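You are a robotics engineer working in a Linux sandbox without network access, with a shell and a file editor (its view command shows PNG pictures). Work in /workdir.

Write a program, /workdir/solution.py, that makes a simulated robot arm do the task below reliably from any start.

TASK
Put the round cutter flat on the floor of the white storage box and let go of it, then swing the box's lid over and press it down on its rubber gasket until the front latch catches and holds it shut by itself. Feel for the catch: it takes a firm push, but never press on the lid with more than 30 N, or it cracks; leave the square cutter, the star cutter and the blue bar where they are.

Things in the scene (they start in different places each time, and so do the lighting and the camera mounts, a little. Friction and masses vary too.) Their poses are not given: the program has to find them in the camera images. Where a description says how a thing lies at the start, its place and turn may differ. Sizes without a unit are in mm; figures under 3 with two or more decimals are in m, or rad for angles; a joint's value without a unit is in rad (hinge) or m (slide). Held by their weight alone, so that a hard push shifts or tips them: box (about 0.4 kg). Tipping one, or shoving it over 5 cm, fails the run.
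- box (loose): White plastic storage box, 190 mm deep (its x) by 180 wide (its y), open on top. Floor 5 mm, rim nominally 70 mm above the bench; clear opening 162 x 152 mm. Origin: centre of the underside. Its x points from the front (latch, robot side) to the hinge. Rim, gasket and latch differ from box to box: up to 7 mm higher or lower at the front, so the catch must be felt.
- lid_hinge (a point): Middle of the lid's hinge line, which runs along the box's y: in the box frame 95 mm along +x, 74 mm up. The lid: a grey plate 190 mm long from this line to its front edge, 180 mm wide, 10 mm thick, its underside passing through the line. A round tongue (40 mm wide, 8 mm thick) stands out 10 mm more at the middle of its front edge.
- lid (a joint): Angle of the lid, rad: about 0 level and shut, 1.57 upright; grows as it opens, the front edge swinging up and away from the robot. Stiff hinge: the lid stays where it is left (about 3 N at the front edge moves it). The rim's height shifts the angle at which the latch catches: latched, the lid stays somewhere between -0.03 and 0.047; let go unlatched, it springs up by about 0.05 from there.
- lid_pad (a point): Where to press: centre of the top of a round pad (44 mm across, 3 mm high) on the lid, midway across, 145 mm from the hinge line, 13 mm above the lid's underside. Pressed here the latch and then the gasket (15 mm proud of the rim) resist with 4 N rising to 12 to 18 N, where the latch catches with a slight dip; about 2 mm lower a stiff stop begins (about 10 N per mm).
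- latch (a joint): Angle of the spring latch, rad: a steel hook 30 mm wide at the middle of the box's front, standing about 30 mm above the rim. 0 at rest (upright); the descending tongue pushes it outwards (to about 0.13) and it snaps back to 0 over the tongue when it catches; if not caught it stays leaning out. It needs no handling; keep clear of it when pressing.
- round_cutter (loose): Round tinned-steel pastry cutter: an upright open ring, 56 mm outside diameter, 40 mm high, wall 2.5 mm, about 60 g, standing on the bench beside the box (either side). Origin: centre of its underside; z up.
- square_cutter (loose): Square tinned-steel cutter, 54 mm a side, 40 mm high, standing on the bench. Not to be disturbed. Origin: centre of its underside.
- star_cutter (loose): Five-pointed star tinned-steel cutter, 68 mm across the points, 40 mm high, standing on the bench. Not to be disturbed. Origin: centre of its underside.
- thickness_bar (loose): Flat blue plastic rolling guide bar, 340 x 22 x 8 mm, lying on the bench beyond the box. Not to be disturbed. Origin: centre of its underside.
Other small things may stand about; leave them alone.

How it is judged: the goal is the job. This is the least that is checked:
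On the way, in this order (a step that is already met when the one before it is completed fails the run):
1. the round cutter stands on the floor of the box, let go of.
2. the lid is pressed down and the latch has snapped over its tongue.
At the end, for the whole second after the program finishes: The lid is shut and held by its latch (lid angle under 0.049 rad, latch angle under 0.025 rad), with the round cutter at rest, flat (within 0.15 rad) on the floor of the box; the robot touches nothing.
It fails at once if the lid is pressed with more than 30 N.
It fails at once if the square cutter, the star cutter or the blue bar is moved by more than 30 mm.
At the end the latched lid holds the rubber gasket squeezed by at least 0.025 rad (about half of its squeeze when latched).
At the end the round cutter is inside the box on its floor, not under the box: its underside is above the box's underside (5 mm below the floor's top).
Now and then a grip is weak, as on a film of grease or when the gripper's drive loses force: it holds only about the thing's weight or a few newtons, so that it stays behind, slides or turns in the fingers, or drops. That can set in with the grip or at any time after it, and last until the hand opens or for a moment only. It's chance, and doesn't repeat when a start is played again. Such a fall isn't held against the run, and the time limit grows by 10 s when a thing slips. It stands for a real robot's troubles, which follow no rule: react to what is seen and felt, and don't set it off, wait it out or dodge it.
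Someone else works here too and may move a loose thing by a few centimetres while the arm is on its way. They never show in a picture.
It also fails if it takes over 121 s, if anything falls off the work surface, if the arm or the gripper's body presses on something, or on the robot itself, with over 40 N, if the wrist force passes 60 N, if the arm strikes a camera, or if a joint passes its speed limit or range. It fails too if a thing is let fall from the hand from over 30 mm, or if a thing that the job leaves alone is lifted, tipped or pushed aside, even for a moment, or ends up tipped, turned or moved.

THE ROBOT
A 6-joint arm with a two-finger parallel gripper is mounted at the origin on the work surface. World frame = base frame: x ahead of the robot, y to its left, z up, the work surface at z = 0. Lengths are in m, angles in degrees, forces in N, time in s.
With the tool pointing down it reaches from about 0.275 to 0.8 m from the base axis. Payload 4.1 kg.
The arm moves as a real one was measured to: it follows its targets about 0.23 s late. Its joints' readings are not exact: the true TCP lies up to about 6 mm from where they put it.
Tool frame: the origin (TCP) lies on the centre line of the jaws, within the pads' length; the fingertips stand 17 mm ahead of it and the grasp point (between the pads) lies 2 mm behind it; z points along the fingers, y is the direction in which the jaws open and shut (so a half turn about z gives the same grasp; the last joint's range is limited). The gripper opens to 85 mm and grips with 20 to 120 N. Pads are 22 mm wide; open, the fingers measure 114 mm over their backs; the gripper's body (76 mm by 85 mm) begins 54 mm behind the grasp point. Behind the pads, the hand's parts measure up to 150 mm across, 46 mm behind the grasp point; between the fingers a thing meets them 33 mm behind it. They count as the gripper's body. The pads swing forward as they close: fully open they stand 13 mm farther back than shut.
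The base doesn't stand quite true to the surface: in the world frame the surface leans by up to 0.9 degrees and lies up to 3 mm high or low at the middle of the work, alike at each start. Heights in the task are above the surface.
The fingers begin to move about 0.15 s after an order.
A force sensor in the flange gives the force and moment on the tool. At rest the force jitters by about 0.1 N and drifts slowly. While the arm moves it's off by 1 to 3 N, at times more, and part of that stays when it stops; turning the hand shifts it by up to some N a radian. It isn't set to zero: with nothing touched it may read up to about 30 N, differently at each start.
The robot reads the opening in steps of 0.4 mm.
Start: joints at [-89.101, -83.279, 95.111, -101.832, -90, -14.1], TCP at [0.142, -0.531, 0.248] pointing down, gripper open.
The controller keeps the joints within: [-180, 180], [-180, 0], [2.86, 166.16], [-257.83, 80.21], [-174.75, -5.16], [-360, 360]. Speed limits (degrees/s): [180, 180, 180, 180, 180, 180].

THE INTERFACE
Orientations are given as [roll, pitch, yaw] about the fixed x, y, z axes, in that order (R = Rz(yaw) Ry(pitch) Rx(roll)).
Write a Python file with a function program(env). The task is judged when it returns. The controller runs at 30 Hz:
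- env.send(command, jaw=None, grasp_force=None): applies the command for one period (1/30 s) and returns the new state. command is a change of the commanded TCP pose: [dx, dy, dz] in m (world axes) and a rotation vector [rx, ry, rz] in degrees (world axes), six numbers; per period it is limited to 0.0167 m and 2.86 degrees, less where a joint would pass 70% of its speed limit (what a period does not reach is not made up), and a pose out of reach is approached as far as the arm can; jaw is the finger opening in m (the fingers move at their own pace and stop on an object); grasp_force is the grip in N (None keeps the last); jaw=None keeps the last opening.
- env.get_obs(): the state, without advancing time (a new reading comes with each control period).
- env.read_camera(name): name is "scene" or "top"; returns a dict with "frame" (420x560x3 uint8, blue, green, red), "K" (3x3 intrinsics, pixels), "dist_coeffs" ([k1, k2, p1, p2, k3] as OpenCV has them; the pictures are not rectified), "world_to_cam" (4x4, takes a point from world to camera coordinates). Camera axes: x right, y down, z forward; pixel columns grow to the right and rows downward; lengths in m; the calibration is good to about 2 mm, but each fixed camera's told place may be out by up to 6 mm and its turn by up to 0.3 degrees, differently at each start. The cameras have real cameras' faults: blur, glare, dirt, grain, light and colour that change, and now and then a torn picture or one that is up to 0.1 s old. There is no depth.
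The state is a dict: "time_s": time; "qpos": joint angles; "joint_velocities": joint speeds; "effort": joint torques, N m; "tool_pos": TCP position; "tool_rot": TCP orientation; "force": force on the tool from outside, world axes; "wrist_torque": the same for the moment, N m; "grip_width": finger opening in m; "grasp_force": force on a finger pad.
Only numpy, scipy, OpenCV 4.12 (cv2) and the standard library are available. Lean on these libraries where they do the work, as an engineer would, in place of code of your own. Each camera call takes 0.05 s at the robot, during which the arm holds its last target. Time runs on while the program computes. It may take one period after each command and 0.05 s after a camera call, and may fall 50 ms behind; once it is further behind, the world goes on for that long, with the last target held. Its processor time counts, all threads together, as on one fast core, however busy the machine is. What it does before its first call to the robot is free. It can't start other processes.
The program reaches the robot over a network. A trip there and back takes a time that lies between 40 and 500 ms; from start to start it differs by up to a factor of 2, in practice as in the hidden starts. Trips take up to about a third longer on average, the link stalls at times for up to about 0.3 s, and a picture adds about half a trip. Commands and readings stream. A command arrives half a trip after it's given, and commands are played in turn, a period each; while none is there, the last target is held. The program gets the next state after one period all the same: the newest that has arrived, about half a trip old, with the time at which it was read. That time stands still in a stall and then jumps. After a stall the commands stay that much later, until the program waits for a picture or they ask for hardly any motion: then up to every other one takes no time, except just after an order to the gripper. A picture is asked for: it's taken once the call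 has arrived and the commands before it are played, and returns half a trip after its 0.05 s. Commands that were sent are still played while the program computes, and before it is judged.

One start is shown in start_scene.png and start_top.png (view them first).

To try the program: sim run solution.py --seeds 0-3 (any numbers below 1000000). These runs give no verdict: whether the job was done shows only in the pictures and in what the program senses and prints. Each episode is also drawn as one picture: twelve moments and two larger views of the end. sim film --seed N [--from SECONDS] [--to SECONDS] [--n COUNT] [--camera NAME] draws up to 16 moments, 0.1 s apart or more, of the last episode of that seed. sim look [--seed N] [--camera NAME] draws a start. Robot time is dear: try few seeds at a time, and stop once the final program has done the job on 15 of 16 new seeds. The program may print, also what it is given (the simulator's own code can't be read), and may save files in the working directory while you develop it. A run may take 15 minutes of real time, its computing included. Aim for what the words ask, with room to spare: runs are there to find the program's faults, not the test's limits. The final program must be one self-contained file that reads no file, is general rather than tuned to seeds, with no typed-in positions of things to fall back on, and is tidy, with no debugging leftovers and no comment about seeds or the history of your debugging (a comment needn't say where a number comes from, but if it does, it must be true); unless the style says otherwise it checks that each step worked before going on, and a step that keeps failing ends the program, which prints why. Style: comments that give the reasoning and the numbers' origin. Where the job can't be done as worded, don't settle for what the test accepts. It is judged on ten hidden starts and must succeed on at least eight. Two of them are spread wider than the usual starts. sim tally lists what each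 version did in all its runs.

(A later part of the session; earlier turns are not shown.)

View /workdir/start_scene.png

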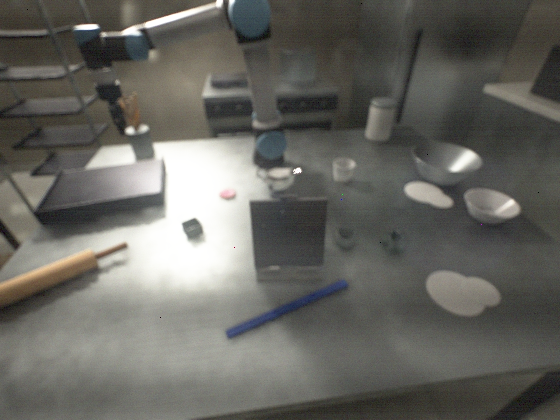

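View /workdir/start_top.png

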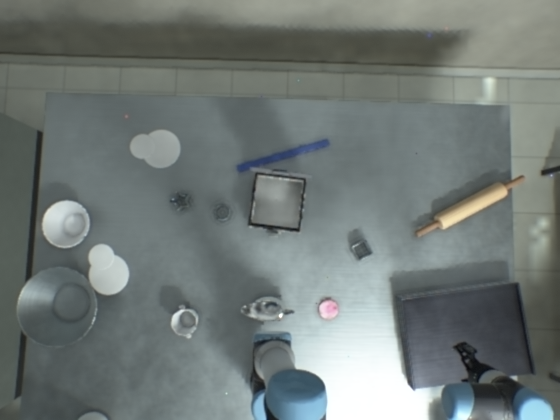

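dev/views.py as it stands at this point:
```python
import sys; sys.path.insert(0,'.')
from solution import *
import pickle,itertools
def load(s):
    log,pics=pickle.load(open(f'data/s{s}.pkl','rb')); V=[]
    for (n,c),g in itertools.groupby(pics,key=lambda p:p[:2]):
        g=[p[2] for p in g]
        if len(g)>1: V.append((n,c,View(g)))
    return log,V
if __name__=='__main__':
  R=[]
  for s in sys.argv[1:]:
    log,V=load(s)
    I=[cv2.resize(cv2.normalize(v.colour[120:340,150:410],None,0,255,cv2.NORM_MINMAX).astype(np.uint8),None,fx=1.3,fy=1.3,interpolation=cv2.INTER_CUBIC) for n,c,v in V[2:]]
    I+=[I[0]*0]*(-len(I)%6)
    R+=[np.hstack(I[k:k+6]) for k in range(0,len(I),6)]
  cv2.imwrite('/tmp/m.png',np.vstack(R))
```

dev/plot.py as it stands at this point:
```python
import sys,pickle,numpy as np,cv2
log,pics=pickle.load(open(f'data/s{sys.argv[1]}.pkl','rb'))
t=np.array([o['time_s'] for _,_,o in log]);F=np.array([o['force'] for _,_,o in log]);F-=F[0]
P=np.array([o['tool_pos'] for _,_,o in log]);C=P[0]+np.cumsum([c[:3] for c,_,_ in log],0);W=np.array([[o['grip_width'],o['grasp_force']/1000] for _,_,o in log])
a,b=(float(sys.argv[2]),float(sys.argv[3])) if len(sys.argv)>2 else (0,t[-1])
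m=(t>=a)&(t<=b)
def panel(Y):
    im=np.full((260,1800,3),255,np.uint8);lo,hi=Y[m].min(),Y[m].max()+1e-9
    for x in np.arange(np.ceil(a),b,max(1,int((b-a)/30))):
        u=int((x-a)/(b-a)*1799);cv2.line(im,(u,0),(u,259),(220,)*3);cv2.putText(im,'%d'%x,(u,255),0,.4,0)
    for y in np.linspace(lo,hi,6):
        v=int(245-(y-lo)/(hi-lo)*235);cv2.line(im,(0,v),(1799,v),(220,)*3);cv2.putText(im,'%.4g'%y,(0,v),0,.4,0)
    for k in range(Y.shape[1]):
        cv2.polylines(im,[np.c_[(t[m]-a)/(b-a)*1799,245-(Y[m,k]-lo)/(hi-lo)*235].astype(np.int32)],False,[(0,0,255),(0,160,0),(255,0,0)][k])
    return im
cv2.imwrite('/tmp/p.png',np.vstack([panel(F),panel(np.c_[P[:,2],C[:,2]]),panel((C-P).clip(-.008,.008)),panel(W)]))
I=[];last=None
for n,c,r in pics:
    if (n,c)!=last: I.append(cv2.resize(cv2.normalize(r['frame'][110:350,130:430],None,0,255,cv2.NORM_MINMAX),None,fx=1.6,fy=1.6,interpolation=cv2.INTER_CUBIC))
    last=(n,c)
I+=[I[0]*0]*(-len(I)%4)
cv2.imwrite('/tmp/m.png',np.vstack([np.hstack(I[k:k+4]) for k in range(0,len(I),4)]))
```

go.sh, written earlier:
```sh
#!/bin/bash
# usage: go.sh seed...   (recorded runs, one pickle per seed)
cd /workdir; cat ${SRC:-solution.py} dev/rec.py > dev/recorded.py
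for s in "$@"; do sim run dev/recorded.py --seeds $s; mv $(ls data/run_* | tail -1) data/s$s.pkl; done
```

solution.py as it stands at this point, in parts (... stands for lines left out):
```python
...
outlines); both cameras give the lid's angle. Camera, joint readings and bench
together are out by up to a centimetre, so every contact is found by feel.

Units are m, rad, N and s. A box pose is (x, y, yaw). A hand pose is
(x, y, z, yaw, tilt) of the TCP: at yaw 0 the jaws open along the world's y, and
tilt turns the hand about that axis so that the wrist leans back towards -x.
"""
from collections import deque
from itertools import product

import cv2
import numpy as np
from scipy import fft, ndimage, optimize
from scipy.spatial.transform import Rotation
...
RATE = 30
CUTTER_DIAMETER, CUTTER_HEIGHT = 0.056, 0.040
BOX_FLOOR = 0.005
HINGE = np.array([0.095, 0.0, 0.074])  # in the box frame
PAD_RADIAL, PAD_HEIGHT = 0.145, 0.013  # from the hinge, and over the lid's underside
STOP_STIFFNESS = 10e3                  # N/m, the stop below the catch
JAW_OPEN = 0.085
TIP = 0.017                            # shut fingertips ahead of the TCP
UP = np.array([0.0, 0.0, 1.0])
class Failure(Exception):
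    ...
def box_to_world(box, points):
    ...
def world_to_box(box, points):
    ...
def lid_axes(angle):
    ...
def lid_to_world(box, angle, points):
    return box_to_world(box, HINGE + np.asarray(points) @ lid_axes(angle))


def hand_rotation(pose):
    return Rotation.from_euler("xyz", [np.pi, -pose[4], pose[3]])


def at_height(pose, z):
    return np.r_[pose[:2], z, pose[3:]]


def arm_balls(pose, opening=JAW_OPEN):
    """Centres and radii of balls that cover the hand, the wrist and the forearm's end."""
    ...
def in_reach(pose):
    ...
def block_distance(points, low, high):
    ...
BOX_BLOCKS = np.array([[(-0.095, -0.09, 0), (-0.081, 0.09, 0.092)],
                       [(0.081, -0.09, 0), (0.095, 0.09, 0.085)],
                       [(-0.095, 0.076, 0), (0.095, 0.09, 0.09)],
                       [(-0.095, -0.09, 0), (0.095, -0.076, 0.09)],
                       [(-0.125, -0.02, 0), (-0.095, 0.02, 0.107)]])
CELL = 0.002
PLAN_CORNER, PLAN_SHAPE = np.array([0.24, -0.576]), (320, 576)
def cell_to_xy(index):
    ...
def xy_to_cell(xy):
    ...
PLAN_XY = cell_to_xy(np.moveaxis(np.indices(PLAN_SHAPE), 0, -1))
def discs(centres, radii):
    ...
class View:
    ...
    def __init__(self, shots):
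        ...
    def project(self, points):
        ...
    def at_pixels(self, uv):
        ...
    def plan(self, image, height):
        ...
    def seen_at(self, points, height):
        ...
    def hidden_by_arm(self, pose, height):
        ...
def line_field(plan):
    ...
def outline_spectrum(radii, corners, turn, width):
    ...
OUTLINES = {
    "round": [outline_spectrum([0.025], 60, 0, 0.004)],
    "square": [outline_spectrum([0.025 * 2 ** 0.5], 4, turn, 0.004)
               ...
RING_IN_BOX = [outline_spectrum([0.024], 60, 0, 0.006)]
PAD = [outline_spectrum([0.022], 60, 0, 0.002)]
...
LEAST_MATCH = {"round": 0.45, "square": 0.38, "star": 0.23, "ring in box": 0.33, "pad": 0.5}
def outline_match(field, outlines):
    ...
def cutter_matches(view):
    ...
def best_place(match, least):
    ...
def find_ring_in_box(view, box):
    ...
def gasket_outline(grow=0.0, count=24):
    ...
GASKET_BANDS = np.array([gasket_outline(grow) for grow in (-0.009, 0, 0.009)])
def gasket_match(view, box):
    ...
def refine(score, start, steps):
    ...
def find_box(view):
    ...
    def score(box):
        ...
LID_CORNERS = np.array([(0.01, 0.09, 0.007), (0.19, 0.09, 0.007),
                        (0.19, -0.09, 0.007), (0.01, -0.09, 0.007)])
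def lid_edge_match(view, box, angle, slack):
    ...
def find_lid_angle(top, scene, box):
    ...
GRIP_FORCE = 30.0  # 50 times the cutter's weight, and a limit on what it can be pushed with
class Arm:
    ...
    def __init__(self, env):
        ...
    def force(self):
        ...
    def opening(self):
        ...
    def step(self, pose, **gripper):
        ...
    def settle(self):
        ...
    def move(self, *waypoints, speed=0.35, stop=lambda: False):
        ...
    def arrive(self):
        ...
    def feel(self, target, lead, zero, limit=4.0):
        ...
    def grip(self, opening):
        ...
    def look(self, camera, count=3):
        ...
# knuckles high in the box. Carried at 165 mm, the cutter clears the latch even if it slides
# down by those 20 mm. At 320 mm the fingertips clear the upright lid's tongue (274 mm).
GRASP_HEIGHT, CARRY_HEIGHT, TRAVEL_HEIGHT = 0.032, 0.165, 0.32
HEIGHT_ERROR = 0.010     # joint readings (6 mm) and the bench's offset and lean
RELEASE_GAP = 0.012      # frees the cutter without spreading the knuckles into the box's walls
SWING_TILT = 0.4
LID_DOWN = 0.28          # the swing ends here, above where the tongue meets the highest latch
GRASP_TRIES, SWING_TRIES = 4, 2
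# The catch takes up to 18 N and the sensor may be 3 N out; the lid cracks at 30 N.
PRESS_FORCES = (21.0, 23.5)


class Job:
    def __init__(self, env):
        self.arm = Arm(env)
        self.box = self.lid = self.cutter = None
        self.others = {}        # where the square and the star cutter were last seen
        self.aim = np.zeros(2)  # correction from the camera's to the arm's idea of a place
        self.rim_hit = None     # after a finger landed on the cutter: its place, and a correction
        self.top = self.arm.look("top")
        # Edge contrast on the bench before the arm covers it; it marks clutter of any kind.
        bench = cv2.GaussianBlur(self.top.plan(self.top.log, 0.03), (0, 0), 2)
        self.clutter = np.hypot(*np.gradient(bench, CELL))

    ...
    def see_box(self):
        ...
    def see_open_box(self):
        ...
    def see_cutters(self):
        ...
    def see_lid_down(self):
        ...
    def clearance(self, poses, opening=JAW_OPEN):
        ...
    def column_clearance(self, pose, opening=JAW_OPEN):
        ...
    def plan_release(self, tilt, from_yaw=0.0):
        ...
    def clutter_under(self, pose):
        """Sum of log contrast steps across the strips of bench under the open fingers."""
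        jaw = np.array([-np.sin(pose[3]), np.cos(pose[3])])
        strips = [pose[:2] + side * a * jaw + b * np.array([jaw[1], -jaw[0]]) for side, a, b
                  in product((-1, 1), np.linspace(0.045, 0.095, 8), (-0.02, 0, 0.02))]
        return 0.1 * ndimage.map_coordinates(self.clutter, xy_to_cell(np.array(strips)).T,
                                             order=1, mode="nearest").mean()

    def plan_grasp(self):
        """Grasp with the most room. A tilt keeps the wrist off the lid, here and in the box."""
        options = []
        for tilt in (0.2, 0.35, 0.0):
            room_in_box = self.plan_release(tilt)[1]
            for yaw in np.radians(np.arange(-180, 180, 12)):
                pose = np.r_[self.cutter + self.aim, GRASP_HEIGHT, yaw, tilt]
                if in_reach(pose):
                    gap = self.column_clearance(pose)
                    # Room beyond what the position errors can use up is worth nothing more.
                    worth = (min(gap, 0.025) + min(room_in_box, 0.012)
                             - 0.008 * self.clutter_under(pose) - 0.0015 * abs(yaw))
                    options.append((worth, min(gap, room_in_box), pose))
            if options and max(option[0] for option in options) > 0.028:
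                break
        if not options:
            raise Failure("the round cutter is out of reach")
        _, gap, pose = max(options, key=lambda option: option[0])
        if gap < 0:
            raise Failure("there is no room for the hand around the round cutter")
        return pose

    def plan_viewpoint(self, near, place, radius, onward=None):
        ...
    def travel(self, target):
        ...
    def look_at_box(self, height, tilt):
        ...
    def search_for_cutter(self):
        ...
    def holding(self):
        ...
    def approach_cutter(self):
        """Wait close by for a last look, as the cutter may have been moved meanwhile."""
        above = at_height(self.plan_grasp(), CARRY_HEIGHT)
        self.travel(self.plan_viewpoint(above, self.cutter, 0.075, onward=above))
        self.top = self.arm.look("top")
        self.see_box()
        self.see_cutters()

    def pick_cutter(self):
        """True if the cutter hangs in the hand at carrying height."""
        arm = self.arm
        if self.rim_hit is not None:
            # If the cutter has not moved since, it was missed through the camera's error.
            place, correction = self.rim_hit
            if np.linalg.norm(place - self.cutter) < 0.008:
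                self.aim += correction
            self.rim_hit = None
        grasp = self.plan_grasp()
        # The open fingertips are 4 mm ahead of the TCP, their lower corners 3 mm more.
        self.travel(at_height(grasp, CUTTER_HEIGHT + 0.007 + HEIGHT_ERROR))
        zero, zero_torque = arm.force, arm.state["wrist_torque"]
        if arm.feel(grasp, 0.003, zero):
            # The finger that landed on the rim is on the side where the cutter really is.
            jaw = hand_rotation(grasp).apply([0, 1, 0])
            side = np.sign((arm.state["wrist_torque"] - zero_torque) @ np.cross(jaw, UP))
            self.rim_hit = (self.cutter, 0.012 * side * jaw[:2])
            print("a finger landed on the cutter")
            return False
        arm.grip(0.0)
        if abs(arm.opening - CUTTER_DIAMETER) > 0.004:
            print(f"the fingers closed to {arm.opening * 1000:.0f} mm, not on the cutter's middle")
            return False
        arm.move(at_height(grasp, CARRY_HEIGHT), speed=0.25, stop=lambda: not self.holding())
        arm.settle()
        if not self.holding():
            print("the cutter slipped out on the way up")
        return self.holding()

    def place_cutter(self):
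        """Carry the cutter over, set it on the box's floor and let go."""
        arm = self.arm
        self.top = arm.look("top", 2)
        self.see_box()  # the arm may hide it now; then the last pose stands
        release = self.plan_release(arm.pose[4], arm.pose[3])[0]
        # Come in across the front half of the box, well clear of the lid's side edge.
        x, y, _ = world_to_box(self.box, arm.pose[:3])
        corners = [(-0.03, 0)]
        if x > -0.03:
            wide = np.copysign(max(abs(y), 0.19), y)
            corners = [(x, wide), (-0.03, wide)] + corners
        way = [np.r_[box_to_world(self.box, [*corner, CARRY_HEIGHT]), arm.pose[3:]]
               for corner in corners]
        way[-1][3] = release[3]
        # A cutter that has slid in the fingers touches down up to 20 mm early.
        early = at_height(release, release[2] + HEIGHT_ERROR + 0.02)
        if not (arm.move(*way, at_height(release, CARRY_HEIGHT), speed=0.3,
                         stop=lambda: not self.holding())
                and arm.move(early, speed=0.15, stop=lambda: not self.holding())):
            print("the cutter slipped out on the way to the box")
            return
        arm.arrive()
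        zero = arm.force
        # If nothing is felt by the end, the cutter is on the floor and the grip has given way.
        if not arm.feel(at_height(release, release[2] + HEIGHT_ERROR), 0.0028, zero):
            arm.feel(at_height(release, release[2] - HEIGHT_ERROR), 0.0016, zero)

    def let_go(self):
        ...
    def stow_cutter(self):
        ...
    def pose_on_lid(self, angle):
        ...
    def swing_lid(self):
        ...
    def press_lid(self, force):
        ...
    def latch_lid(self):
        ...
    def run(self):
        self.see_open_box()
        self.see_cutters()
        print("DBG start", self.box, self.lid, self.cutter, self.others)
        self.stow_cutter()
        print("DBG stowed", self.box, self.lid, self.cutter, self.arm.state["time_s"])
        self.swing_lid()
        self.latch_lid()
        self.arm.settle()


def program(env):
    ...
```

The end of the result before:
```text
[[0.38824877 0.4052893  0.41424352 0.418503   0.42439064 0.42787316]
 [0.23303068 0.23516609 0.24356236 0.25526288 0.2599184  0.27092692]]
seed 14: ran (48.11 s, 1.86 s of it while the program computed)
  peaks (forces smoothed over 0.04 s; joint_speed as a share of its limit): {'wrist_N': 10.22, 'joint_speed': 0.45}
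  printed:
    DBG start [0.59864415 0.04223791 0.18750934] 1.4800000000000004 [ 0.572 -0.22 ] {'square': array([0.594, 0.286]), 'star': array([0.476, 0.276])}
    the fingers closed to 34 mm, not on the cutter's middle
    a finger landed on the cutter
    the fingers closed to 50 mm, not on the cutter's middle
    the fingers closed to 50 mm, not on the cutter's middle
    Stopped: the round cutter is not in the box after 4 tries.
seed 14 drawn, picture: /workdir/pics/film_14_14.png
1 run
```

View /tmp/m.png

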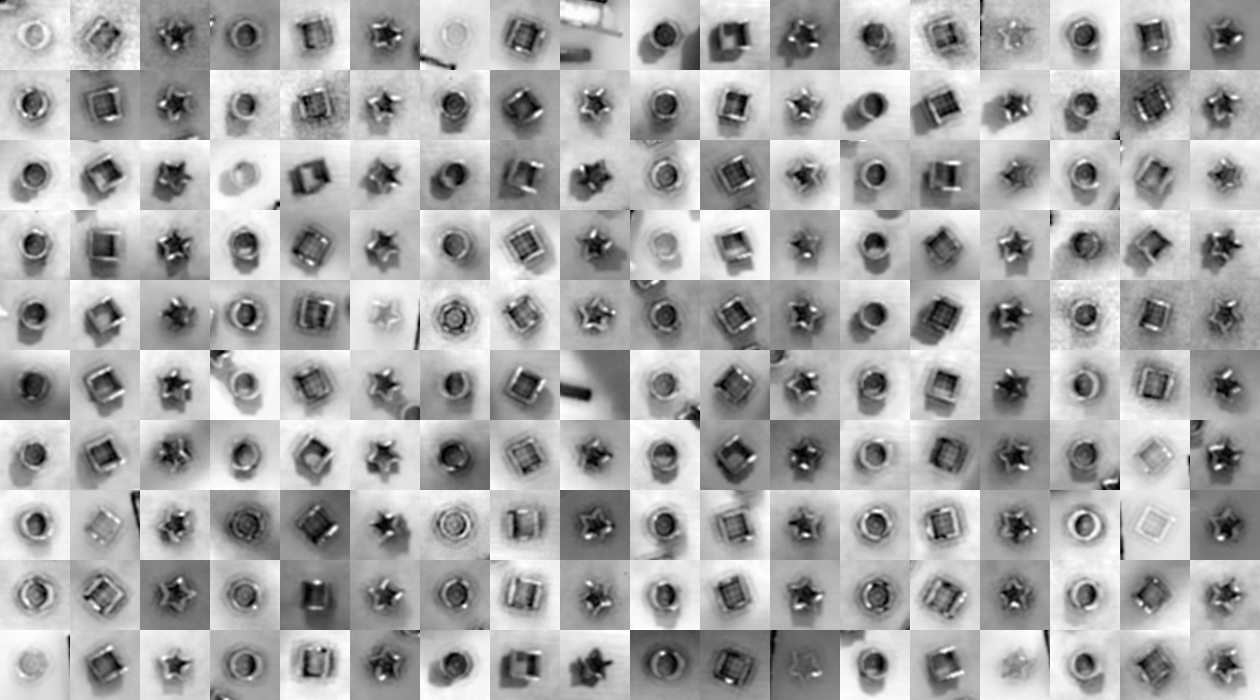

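```bash
cd /workdir; cat > dev/t10.py <<'E'
from views import *
log,V=load(sys.argv[1])
for n,c,v in V:
    if c=='top': print(n,best_place(cutter_matches(v)['round']*~discs([np.zeros(2)],.31),0))
z=np.array([o['tool_pos'][2] for _,_,o in log])
for i,(c,k,o) in enumerate(log):
    if k.get('jaw') is not None:
        e=log[min(i+22,len(log)-1)][2]
        print(i,k,o['tool_pos'].round(3),o['tool_rot'].round(),'w',round(e['grip_width'],4),'dF',(e['force']-o['force']).round(1),'dM',(e['wrist_torque']-o['wrist_torque']).round(2))
E
python3 dev/t10.py 14; python3 dev/plot.py 14; python3 dev/views.py 14
```

View /tmp/p.png

View /tmp/m.png

```text
0 [ 0.572 -0.22 ]
83 [ 0.57  -0.216]
338 [ 0.586 -0.21 ]
549 [ 0.584 -0.212]
796 [ 0.578 -0.206]
245 {'jaw': 0.0, 'grasp_force': 30.0} [ 0.57  -0.197  0.032] [180. -11. -48.] w 0.034 dF [-0.3 -0.1  5.9] dM [-0.33 -0.03 -0.04]
272 {'jaw': 0.04597, 'grasp_force': 30.0} [ 0.57  -0.197  0.033] [-180.  -12.  -48.] w 0.0458 dF [ 0.5  0.1 -5.4] dM [0.31 0.03 0.04]
308 {'jaw': 0.085} [ 0.571 -0.197  0.09 ] [180. -11. -48.] w 0.0849 dF [ 0.5  0.1 -1. ] dM [0.02 0.04 0.  ]
524 {'jaw': 0.085} [ 0.586 -0.191  0.089] [-180.  -11.   60.] w 0.0849 dF [ 0.5  0.6 -0.4] dM [ 0.01  0.01 -0.01]
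708 {'jaw': 0.0, 'grasp_force': 30.0} [ 0.594 -0.199  0.032] [180. -11.  48.] w 0.0502 dF [-0.2 -0.5  4.1] dM [ 0.06 -0.06 -0.01]
735 {'jaw': 0.062165, 'grasp_force': 30.0} [ 0.595 -0.199  0.032] [180. -11.  48.] w 0.062 dF [ 0.5  0.5 -4.5] dM [-0.07  0.08  0.01]
771 {'jaw': 0.085} [ 0.595 -0.2    0.092] [-180.  -11.   48.] w 0.0849 dF [-0.1 -0.7  0. ] dM [-0.01  0.01 -0.01]
956 {'jaw': 0.0, 'grasp_force': 30.0} [ 0.588 -0.193  0.032] [180. -11.  60.] w 0.0502 dF [ 0.1 -0.1  3.9] dM [ 0.01 -0.14 -0.  ]
985 {'jaw': 0.062165, 'grasp_force': 30.0} [ 0.589 -0.193  0.032] [180. -11.  60.] w 0.062 dF [-0.5  0.3 -3.5] dM [-0.01  0.16 -0.  ]
1021 {'jaw': 0.085} [ 0.589 -0.193  0.09 ] [-180.  -11.   60.] w 0.062 dF [0. 0. 0.] dM [0. 0. 0.]
```

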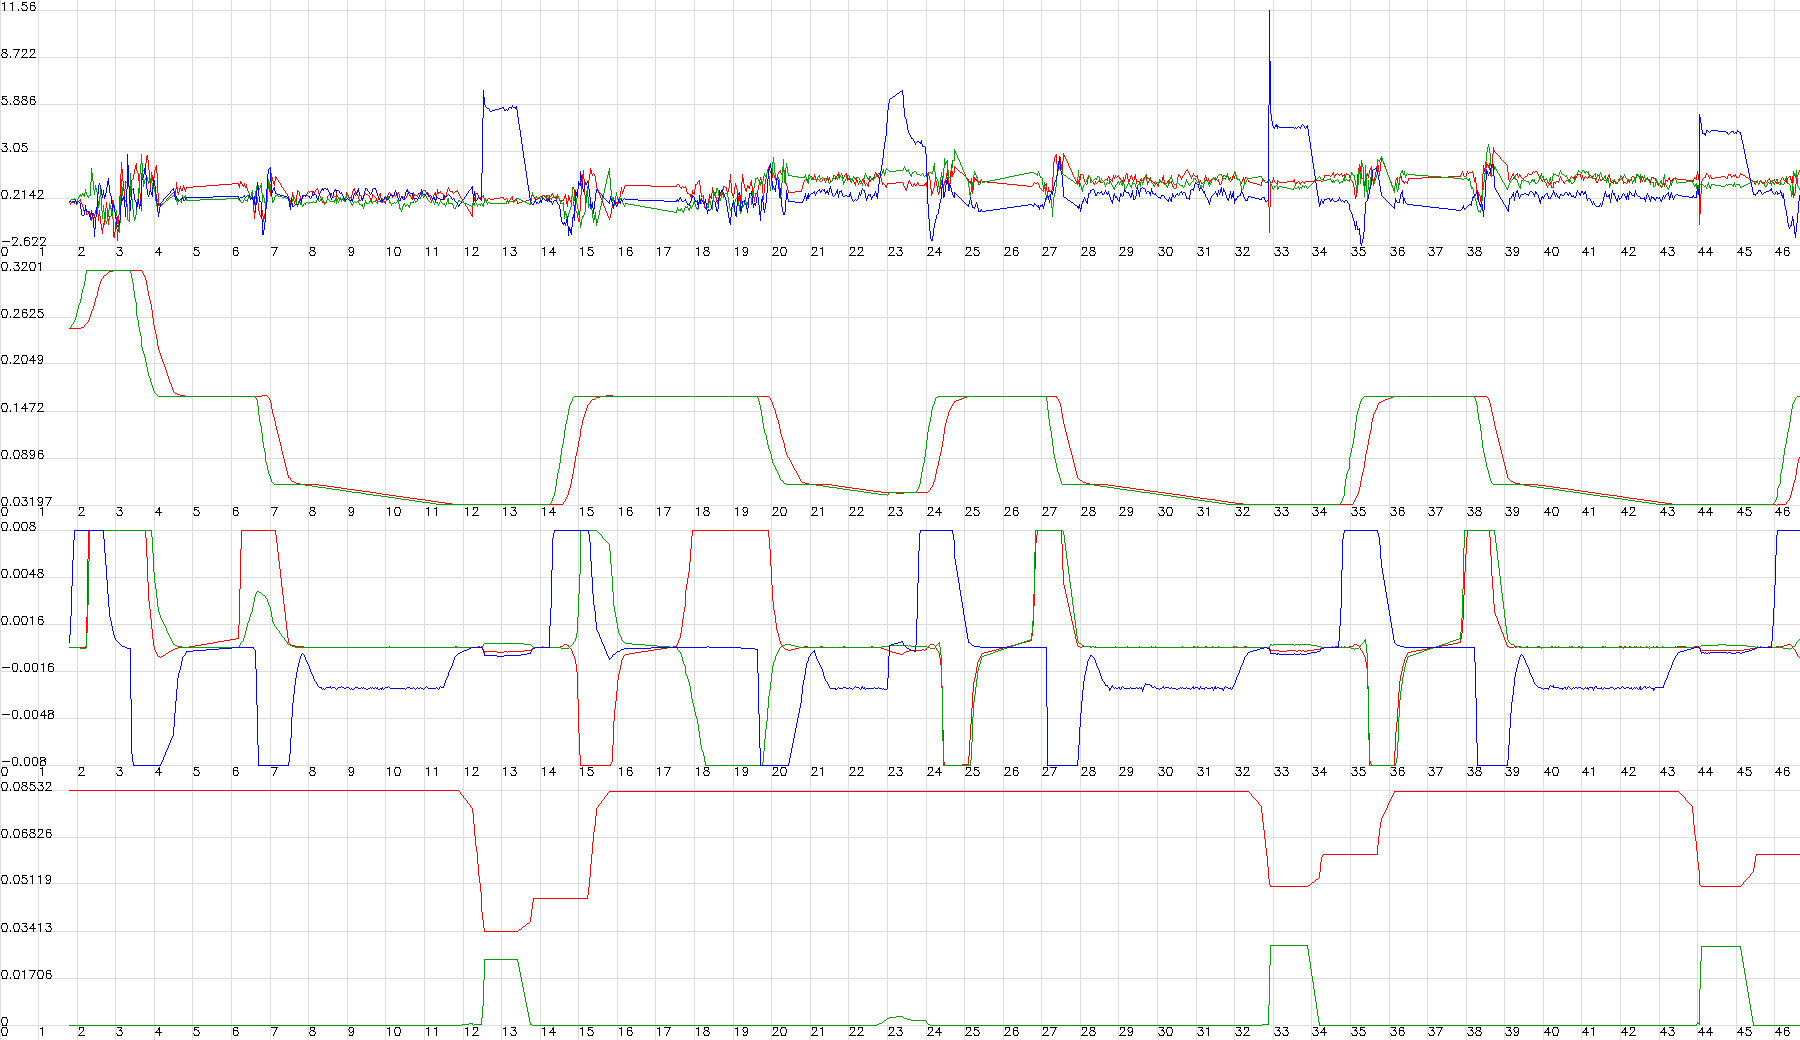

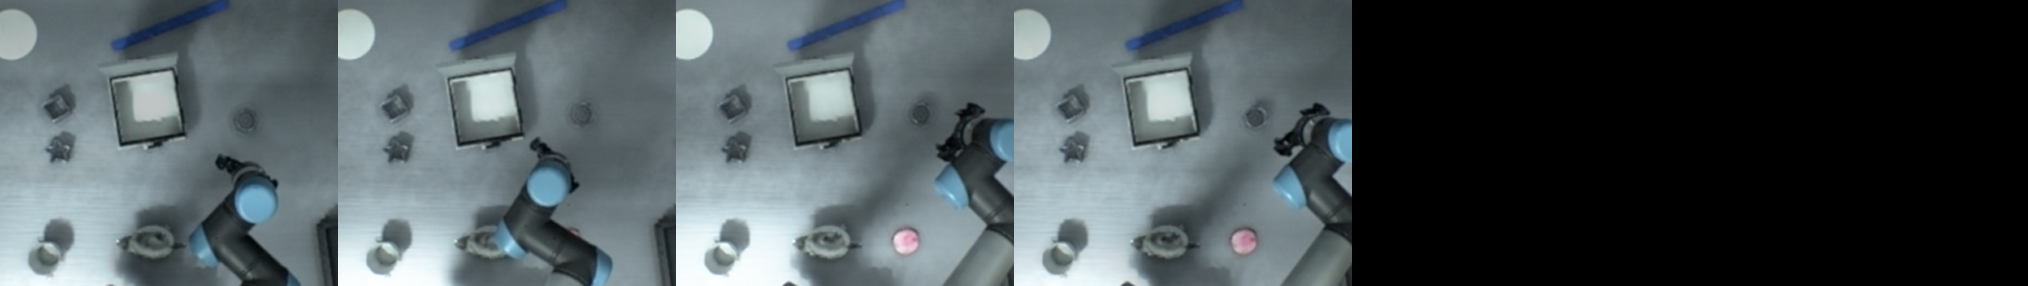

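```bash
cd /workdir; cat > dev/t11.py <<'E'
from views import *
import io,contextlib
for s in sys.argv[1:]:
    log,V=load(s); 
    rel=[i for i,(c,k,o) in enumerate(log) if k.get('jaw') is not None and .06<k['jaw']<.075][-1]; g=[i for i,(c,k,o) in enumerate(log[:rel]) if k.get('jaw')==0][-1]
    v=[v for n,c,v in V if c=='top' and n>rel][0]; o=log[rel][2]
    with contextlib.redirect_stdout(io.StringIO()): p=find_ring_in_box(v,find_box(v)[0])
    y=np.radians(o['tool_rot'][2]); d=p-o['tool_pos'][:2]
    print(s,'jaw %.0f pad %.0f'%(1e3*d@[-np.sin(y),np.cos(y)],1e3*d@[np.cos(y),np.sin(y)]),'z %.1f'%(1e3*o['tool_pos'][2]),'w %.1f'%(1e3*o['grip_width']),'yaws',log[g][2]['tool_rot'][2].round(),o['tool_rot'][2].round())
E
python3 dev/t11.py 0 1 3 4 12 6 9 21 23 25 34
python3 - <<'E'
s=open('solution.py').read()
def rep(a,b):
    global s
    assert s.count(a)==1,(s.count(a),a); s=s.replace(a,b)
def between(a,b,new):
    global s
    i=s.index(a); j=s.index(b,i); s=s[:i]+new+s[j:]
rep("        self.rim_hit = None     # after a finger landed on the cutter: its place, and a correction\n","        self.miss = None        # the last grasp, if it missed\n")
rep("from collections import deque","from collections import deque, namedtuple")
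rep('''class Job:
''','''# A missed grasp: where the cutter was seen, the direction of the jaws, and the side (+1 or -1
# along it) of the finger that landed on the rim, or 0 if the fingers closed off the middle.
Miss = namedtuple("Miss", "place jaw side")


class Job:
''')
rep('''def at_height(''','''def jaw_direction(pose):
    return np.array([-np.sin(pose[3]), np.cos(pose[3])])


def at_height(''')
rep("        jaw = np.array([-np.sin(pose[3]), np.cos(pose[3])])\n","        jaw = jaw_direction(pose)\n")
rep('''                    options.append((worth, min''','''                    if self.miss and self.miss.side == 0:
                        # The error that is left lies along the pads; across them it does less harm.
                        worth += 0.01 * (1 - abs(self.miss.jaw @ jaw_direction(pose)))
                    options.append((worth, min''')
between("    def pick_cutter(self):","        # The open fingertips",'''    def learn_from_miss(self):
        """Correct the aim, now that a new picture shows what the miss did to the cutter."""
        place, jaw, side = self.miss
        moved = self.cutter - place
        if side == 0:
            # The closing jaws drew it onto their true middle.
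            self.aim -= np.clip(moved @ jaw, -0.015, 0.015) * jaw
        elif np.linalg.norm(moved) < 0.008:
            # Nobody has moved it, so it really lies towards the finger that landed on it.
            self.aim += 0.012 * side * jaw

    def pick_cutter(self):
        """True if the cutter hangs in the hand at carrying height."""
        arm = self.arm
        if self.miss:
            self.learn_from_miss()
        grasp = self.plan_grasp()
        jaw, self.miss = jaw_direction(grasp), None
''')
between("            # The finger that landed on the rim is","            print(\"a finger landed",'''            moment = arm.state["wrist_torque"] - zero_torque
            self.miss = Miss(self.cutter, jaw, np.copysign(1, moment @ np.cross([*jaw, 0], UP)))
''')
rep('''not on the cutter's middle")
''','''not on the cutter's middle")
            if self.holding():
                self.miss = Miss(self.cutter, jaw, 0)
''')
rep("GRASP_TRIES, SWING_TRIES = 4, 2","GRASP_TRIES, SWING_TRIES = 5, 2")
open('solution.py','w').write(s)
t=s.replace("PRESS_FORCES = (21.0, 23.5)","PRESS_FORCES = (11.5, 21.0)").replace("self.aim = np.zeros(2) ","self.aim = np.array([0,0.019]) ")
open('dev/inj.py','w').write(t)
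E
SRC=dev/inj.py dev/go.sh 14
```

```text
0 jaw -2 pad 1 z 38.0 w 54.5 yaws 60.0 21.0
1 jaw 4 pad 1 z 37.7 w 54.1 yaws -60.0 -33.0
3 jaw -4 pad 7 z 34.7 w 55.7 yaws 60.0 37.0
4 jaw -8 pad 2 z 38.4 w 54.1 yaws -24.0 -57.0
12 jaw 3 pad -7 z 37.1 w 54.1 yaws -48.0 -54.0
6 jaw -0 pad -4 z 39.3 w 55.3 yaws 12.0 31.0
9 jaw 3 pad -6 z 36.2 w 55.3 yaws -0.0 -37.0
21 jaw -1 pad 15 z 35.1 w 55.7 yaws -0.0 33.0
23 jaw -5 pad 6 z 34.8 w 56.1 yaws 24.0 33.0
25 jaw 8 pad -2 z 40.3 w 54.9 yaws 12.0 41.0
34 jaw 0 pad -5 z 38.9 w 55.7 yaws 48.0 50.0
seed 14: ran (110.0 s, 2.97 s of it while the program computed)
  peaks (forces smoothed over 0.04 s; joint_speed as a share of its limit): {'wrist_N': 21.17, 'joint_speed': 0.49}
  printed:
    DBG start [0.59864415 0.04223791 0.18750934] 1.4800000000000004 [ 0.572 -0.22 ] {'square': array([0.594, 0.286]), 'star': array([0.476, 0.276])}
    the fingers closed to 34 mm, not on the cutter's middle
    a finger landed on the cutter
    a finger landed on the cutter
    DBG ring in box 0.441086
    DBG stowed [0.59867302 0.04226179 0.1871099 ] 1.4800000000000004 [ 0.586 -0.21 ] 59.1083
    DBG pad 0.715224 [-0.00462404  0.00332046]
    DBG 0.4 DBG 0.2 DBG 3.1 DBG 3.6 DBG 4.0 DBG 9.2 DBG 10.3 DBG 10.5 DBG 10.6 DBG 10.8 DBG 10.9 DBG 11.0 DBG 11.0 DBG 11.1 DBG 11.4 DBG 11.6 DBG recheck 9.242461714531036 [-2.51830362  0.87102758  9.50296889] 90.8417
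    the latch did not catch at 12 N
    DBG 3.0 DBG 10.4 DBG 10.6 DBG 10.8 DBG 13.0 DBG 13.6 DBG 12.6 DBG 18.3 DBG 19.4 DBG 20.1 DBG 21.1 DBG recheck 10.42179126895073 [-0.04546774  0.17100405  0.65919892] 107.3833
    Done: the round cutter is in the box and the lid is latched.
seed 14 drawn, picture: /workdir/pics/film_15_14.png
1 run
```

```bash
cd /workdir; python3 - <<'E'
s=open('solution.py').read()
def rep(a,b):
    global s
    assert s.count(a)==1,(s.count(a),a); s=s.replace(a,b)
rep("np.r_[self.cutter + self.aim, GRASP_HEIGHT","np.r_[self.cutter, GRASP_HEIGHT")
rep("        jaw, self.miss = jaw_direction(grasp), None\n","        grasp[:2] += self.aim\n        jaw, self.miss = jaw_direction(grasp), None\n")
rep("arm.pose[3])[0]\n","arm.pose[3])[0]\n        release[:2] += self.aim\n")
open('solution.py','w').write(s)
for name,d in (('far',0.22),('rim',0.085),('in',0.02)):
    t=s.replace("        self.swing_lid()\n        self.latch_lid()\n","")+f'''
_step=Arm.step; _init=Job.__init__; J=[]; N=[0]
def _i(self,env): _init(self,env); J.append(self)
Job.__init__=_i
def _s(self,pose,**g):
    if N[0]==0 and pose[2]>.16 and .05<self.opening<.06 and np.linalg.norm(pose[:2]-J[0].box[:2])<{d}:
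        N[0]=1; g=dict(jaw=0.059); print("DROP",self.state["time_s"])
    elif N[0]:
        N[0]+=1
        if N[0]==9: g=dict(jaw=0.0)
    _step(self,pose,**g)
Arm.step=_s
'''
    open(f'dev/drop_{name}.py','w').write(t)
E
SRC=dev/drop_far.py dev/go.sh 22; SRC=dev/drop_rim.py dev/go.sh 16;  SRC=dev/drop_in.py dev/go.sh 17; python3 dev/views.py 22 16 17
```

View /tmp/m.png

```text
seed 22: ran (54.58 s, 2.57 s of it while the program computed)
  peaks (forces smoothed over 0.04 s; joint_speed as a share of its limit): {'wrist_N': 13.8, 'joint_speed': 0.43}
  printed:
    DBG start [0.58381332 0.01770952 0.07336128] 1.3200000000000003 [ 0.51 -0.27] {'square': array([0.47 , 0.268]), 'star': array([0.582, 0.264])}
    DROP 16.7333
    the cutter slipped out on the way to the box
    DBG ring in box 0.22555658
    the cutter is not standing in the box
    DBG ring in box 0.5915124
    DBG stowed [0.58423056 0.01798694 0.07209631] 1.3200000000000003 [ 0.522 -0.2  ] 50.425
    Done: the round cutter is in the box and the lid is latched.
seed 22 drawn, picture: /workdir/pics/film_16_22.png
1 run
seed 16: ran (39.58 s, 2.07 s of it while the program computed)
  peaks (forces smoothed over 0.04 s; joint_speed as a share of its limit): {'wrist_N': 5.5, 'joint_speed': 0.51}; upsets: ['round_cutter was moved 20 mm at 6.3 s']
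  printed:
    DBG start [ 0.57850032 -0.09948141 -0.07296114] 1.3800000000000003 [0.442 0.306] {'square': array([0.618, 0.31 ]), 'star': array([ 0.444, -0.292])}
    DROP 19.975
    the cutter slipped out on the way to the box
    DBG ring in box 0.2776355
    the cutter is not standing in the box
    DBG ring in box 0.28221306
    DBG ring in box 0.22800027
    Stopped: cannot see the round cutter standing upright, on the bench or in the box.
seed 16 drawn, picture: /workdir/pics/film_17_16.png
1 run
seed 17: ran (45.93 s, 2.49 s of it while the program computed)
  peaks (forces smoothed over 0.04 s; joint_speed as a share of its limit): {'wrist_N': 5.15, 'joint_speed': 0.4}
  printed:
    DBG start [ 0.52025503 -0.08605233 -0.06503463] 1.4800000000000004 [0.524 0.286] {'square': array([0.428, 0.262]), 'star': array([ 0.462, -0.286])}
    DROP 22.4833
    the cutter slipped out on the way to the box
    DBG ring in box 0.26478767
    the cutter is not standing in the box
    DBG ring in box 0.21383345
    DBG ring in box 0.2625044
    Stopped: cannot see the round cutter standing upright, on the bench or in the box.
seed 17 drawn, picture: /workdir/pics/film_18_17.png
1 run
```

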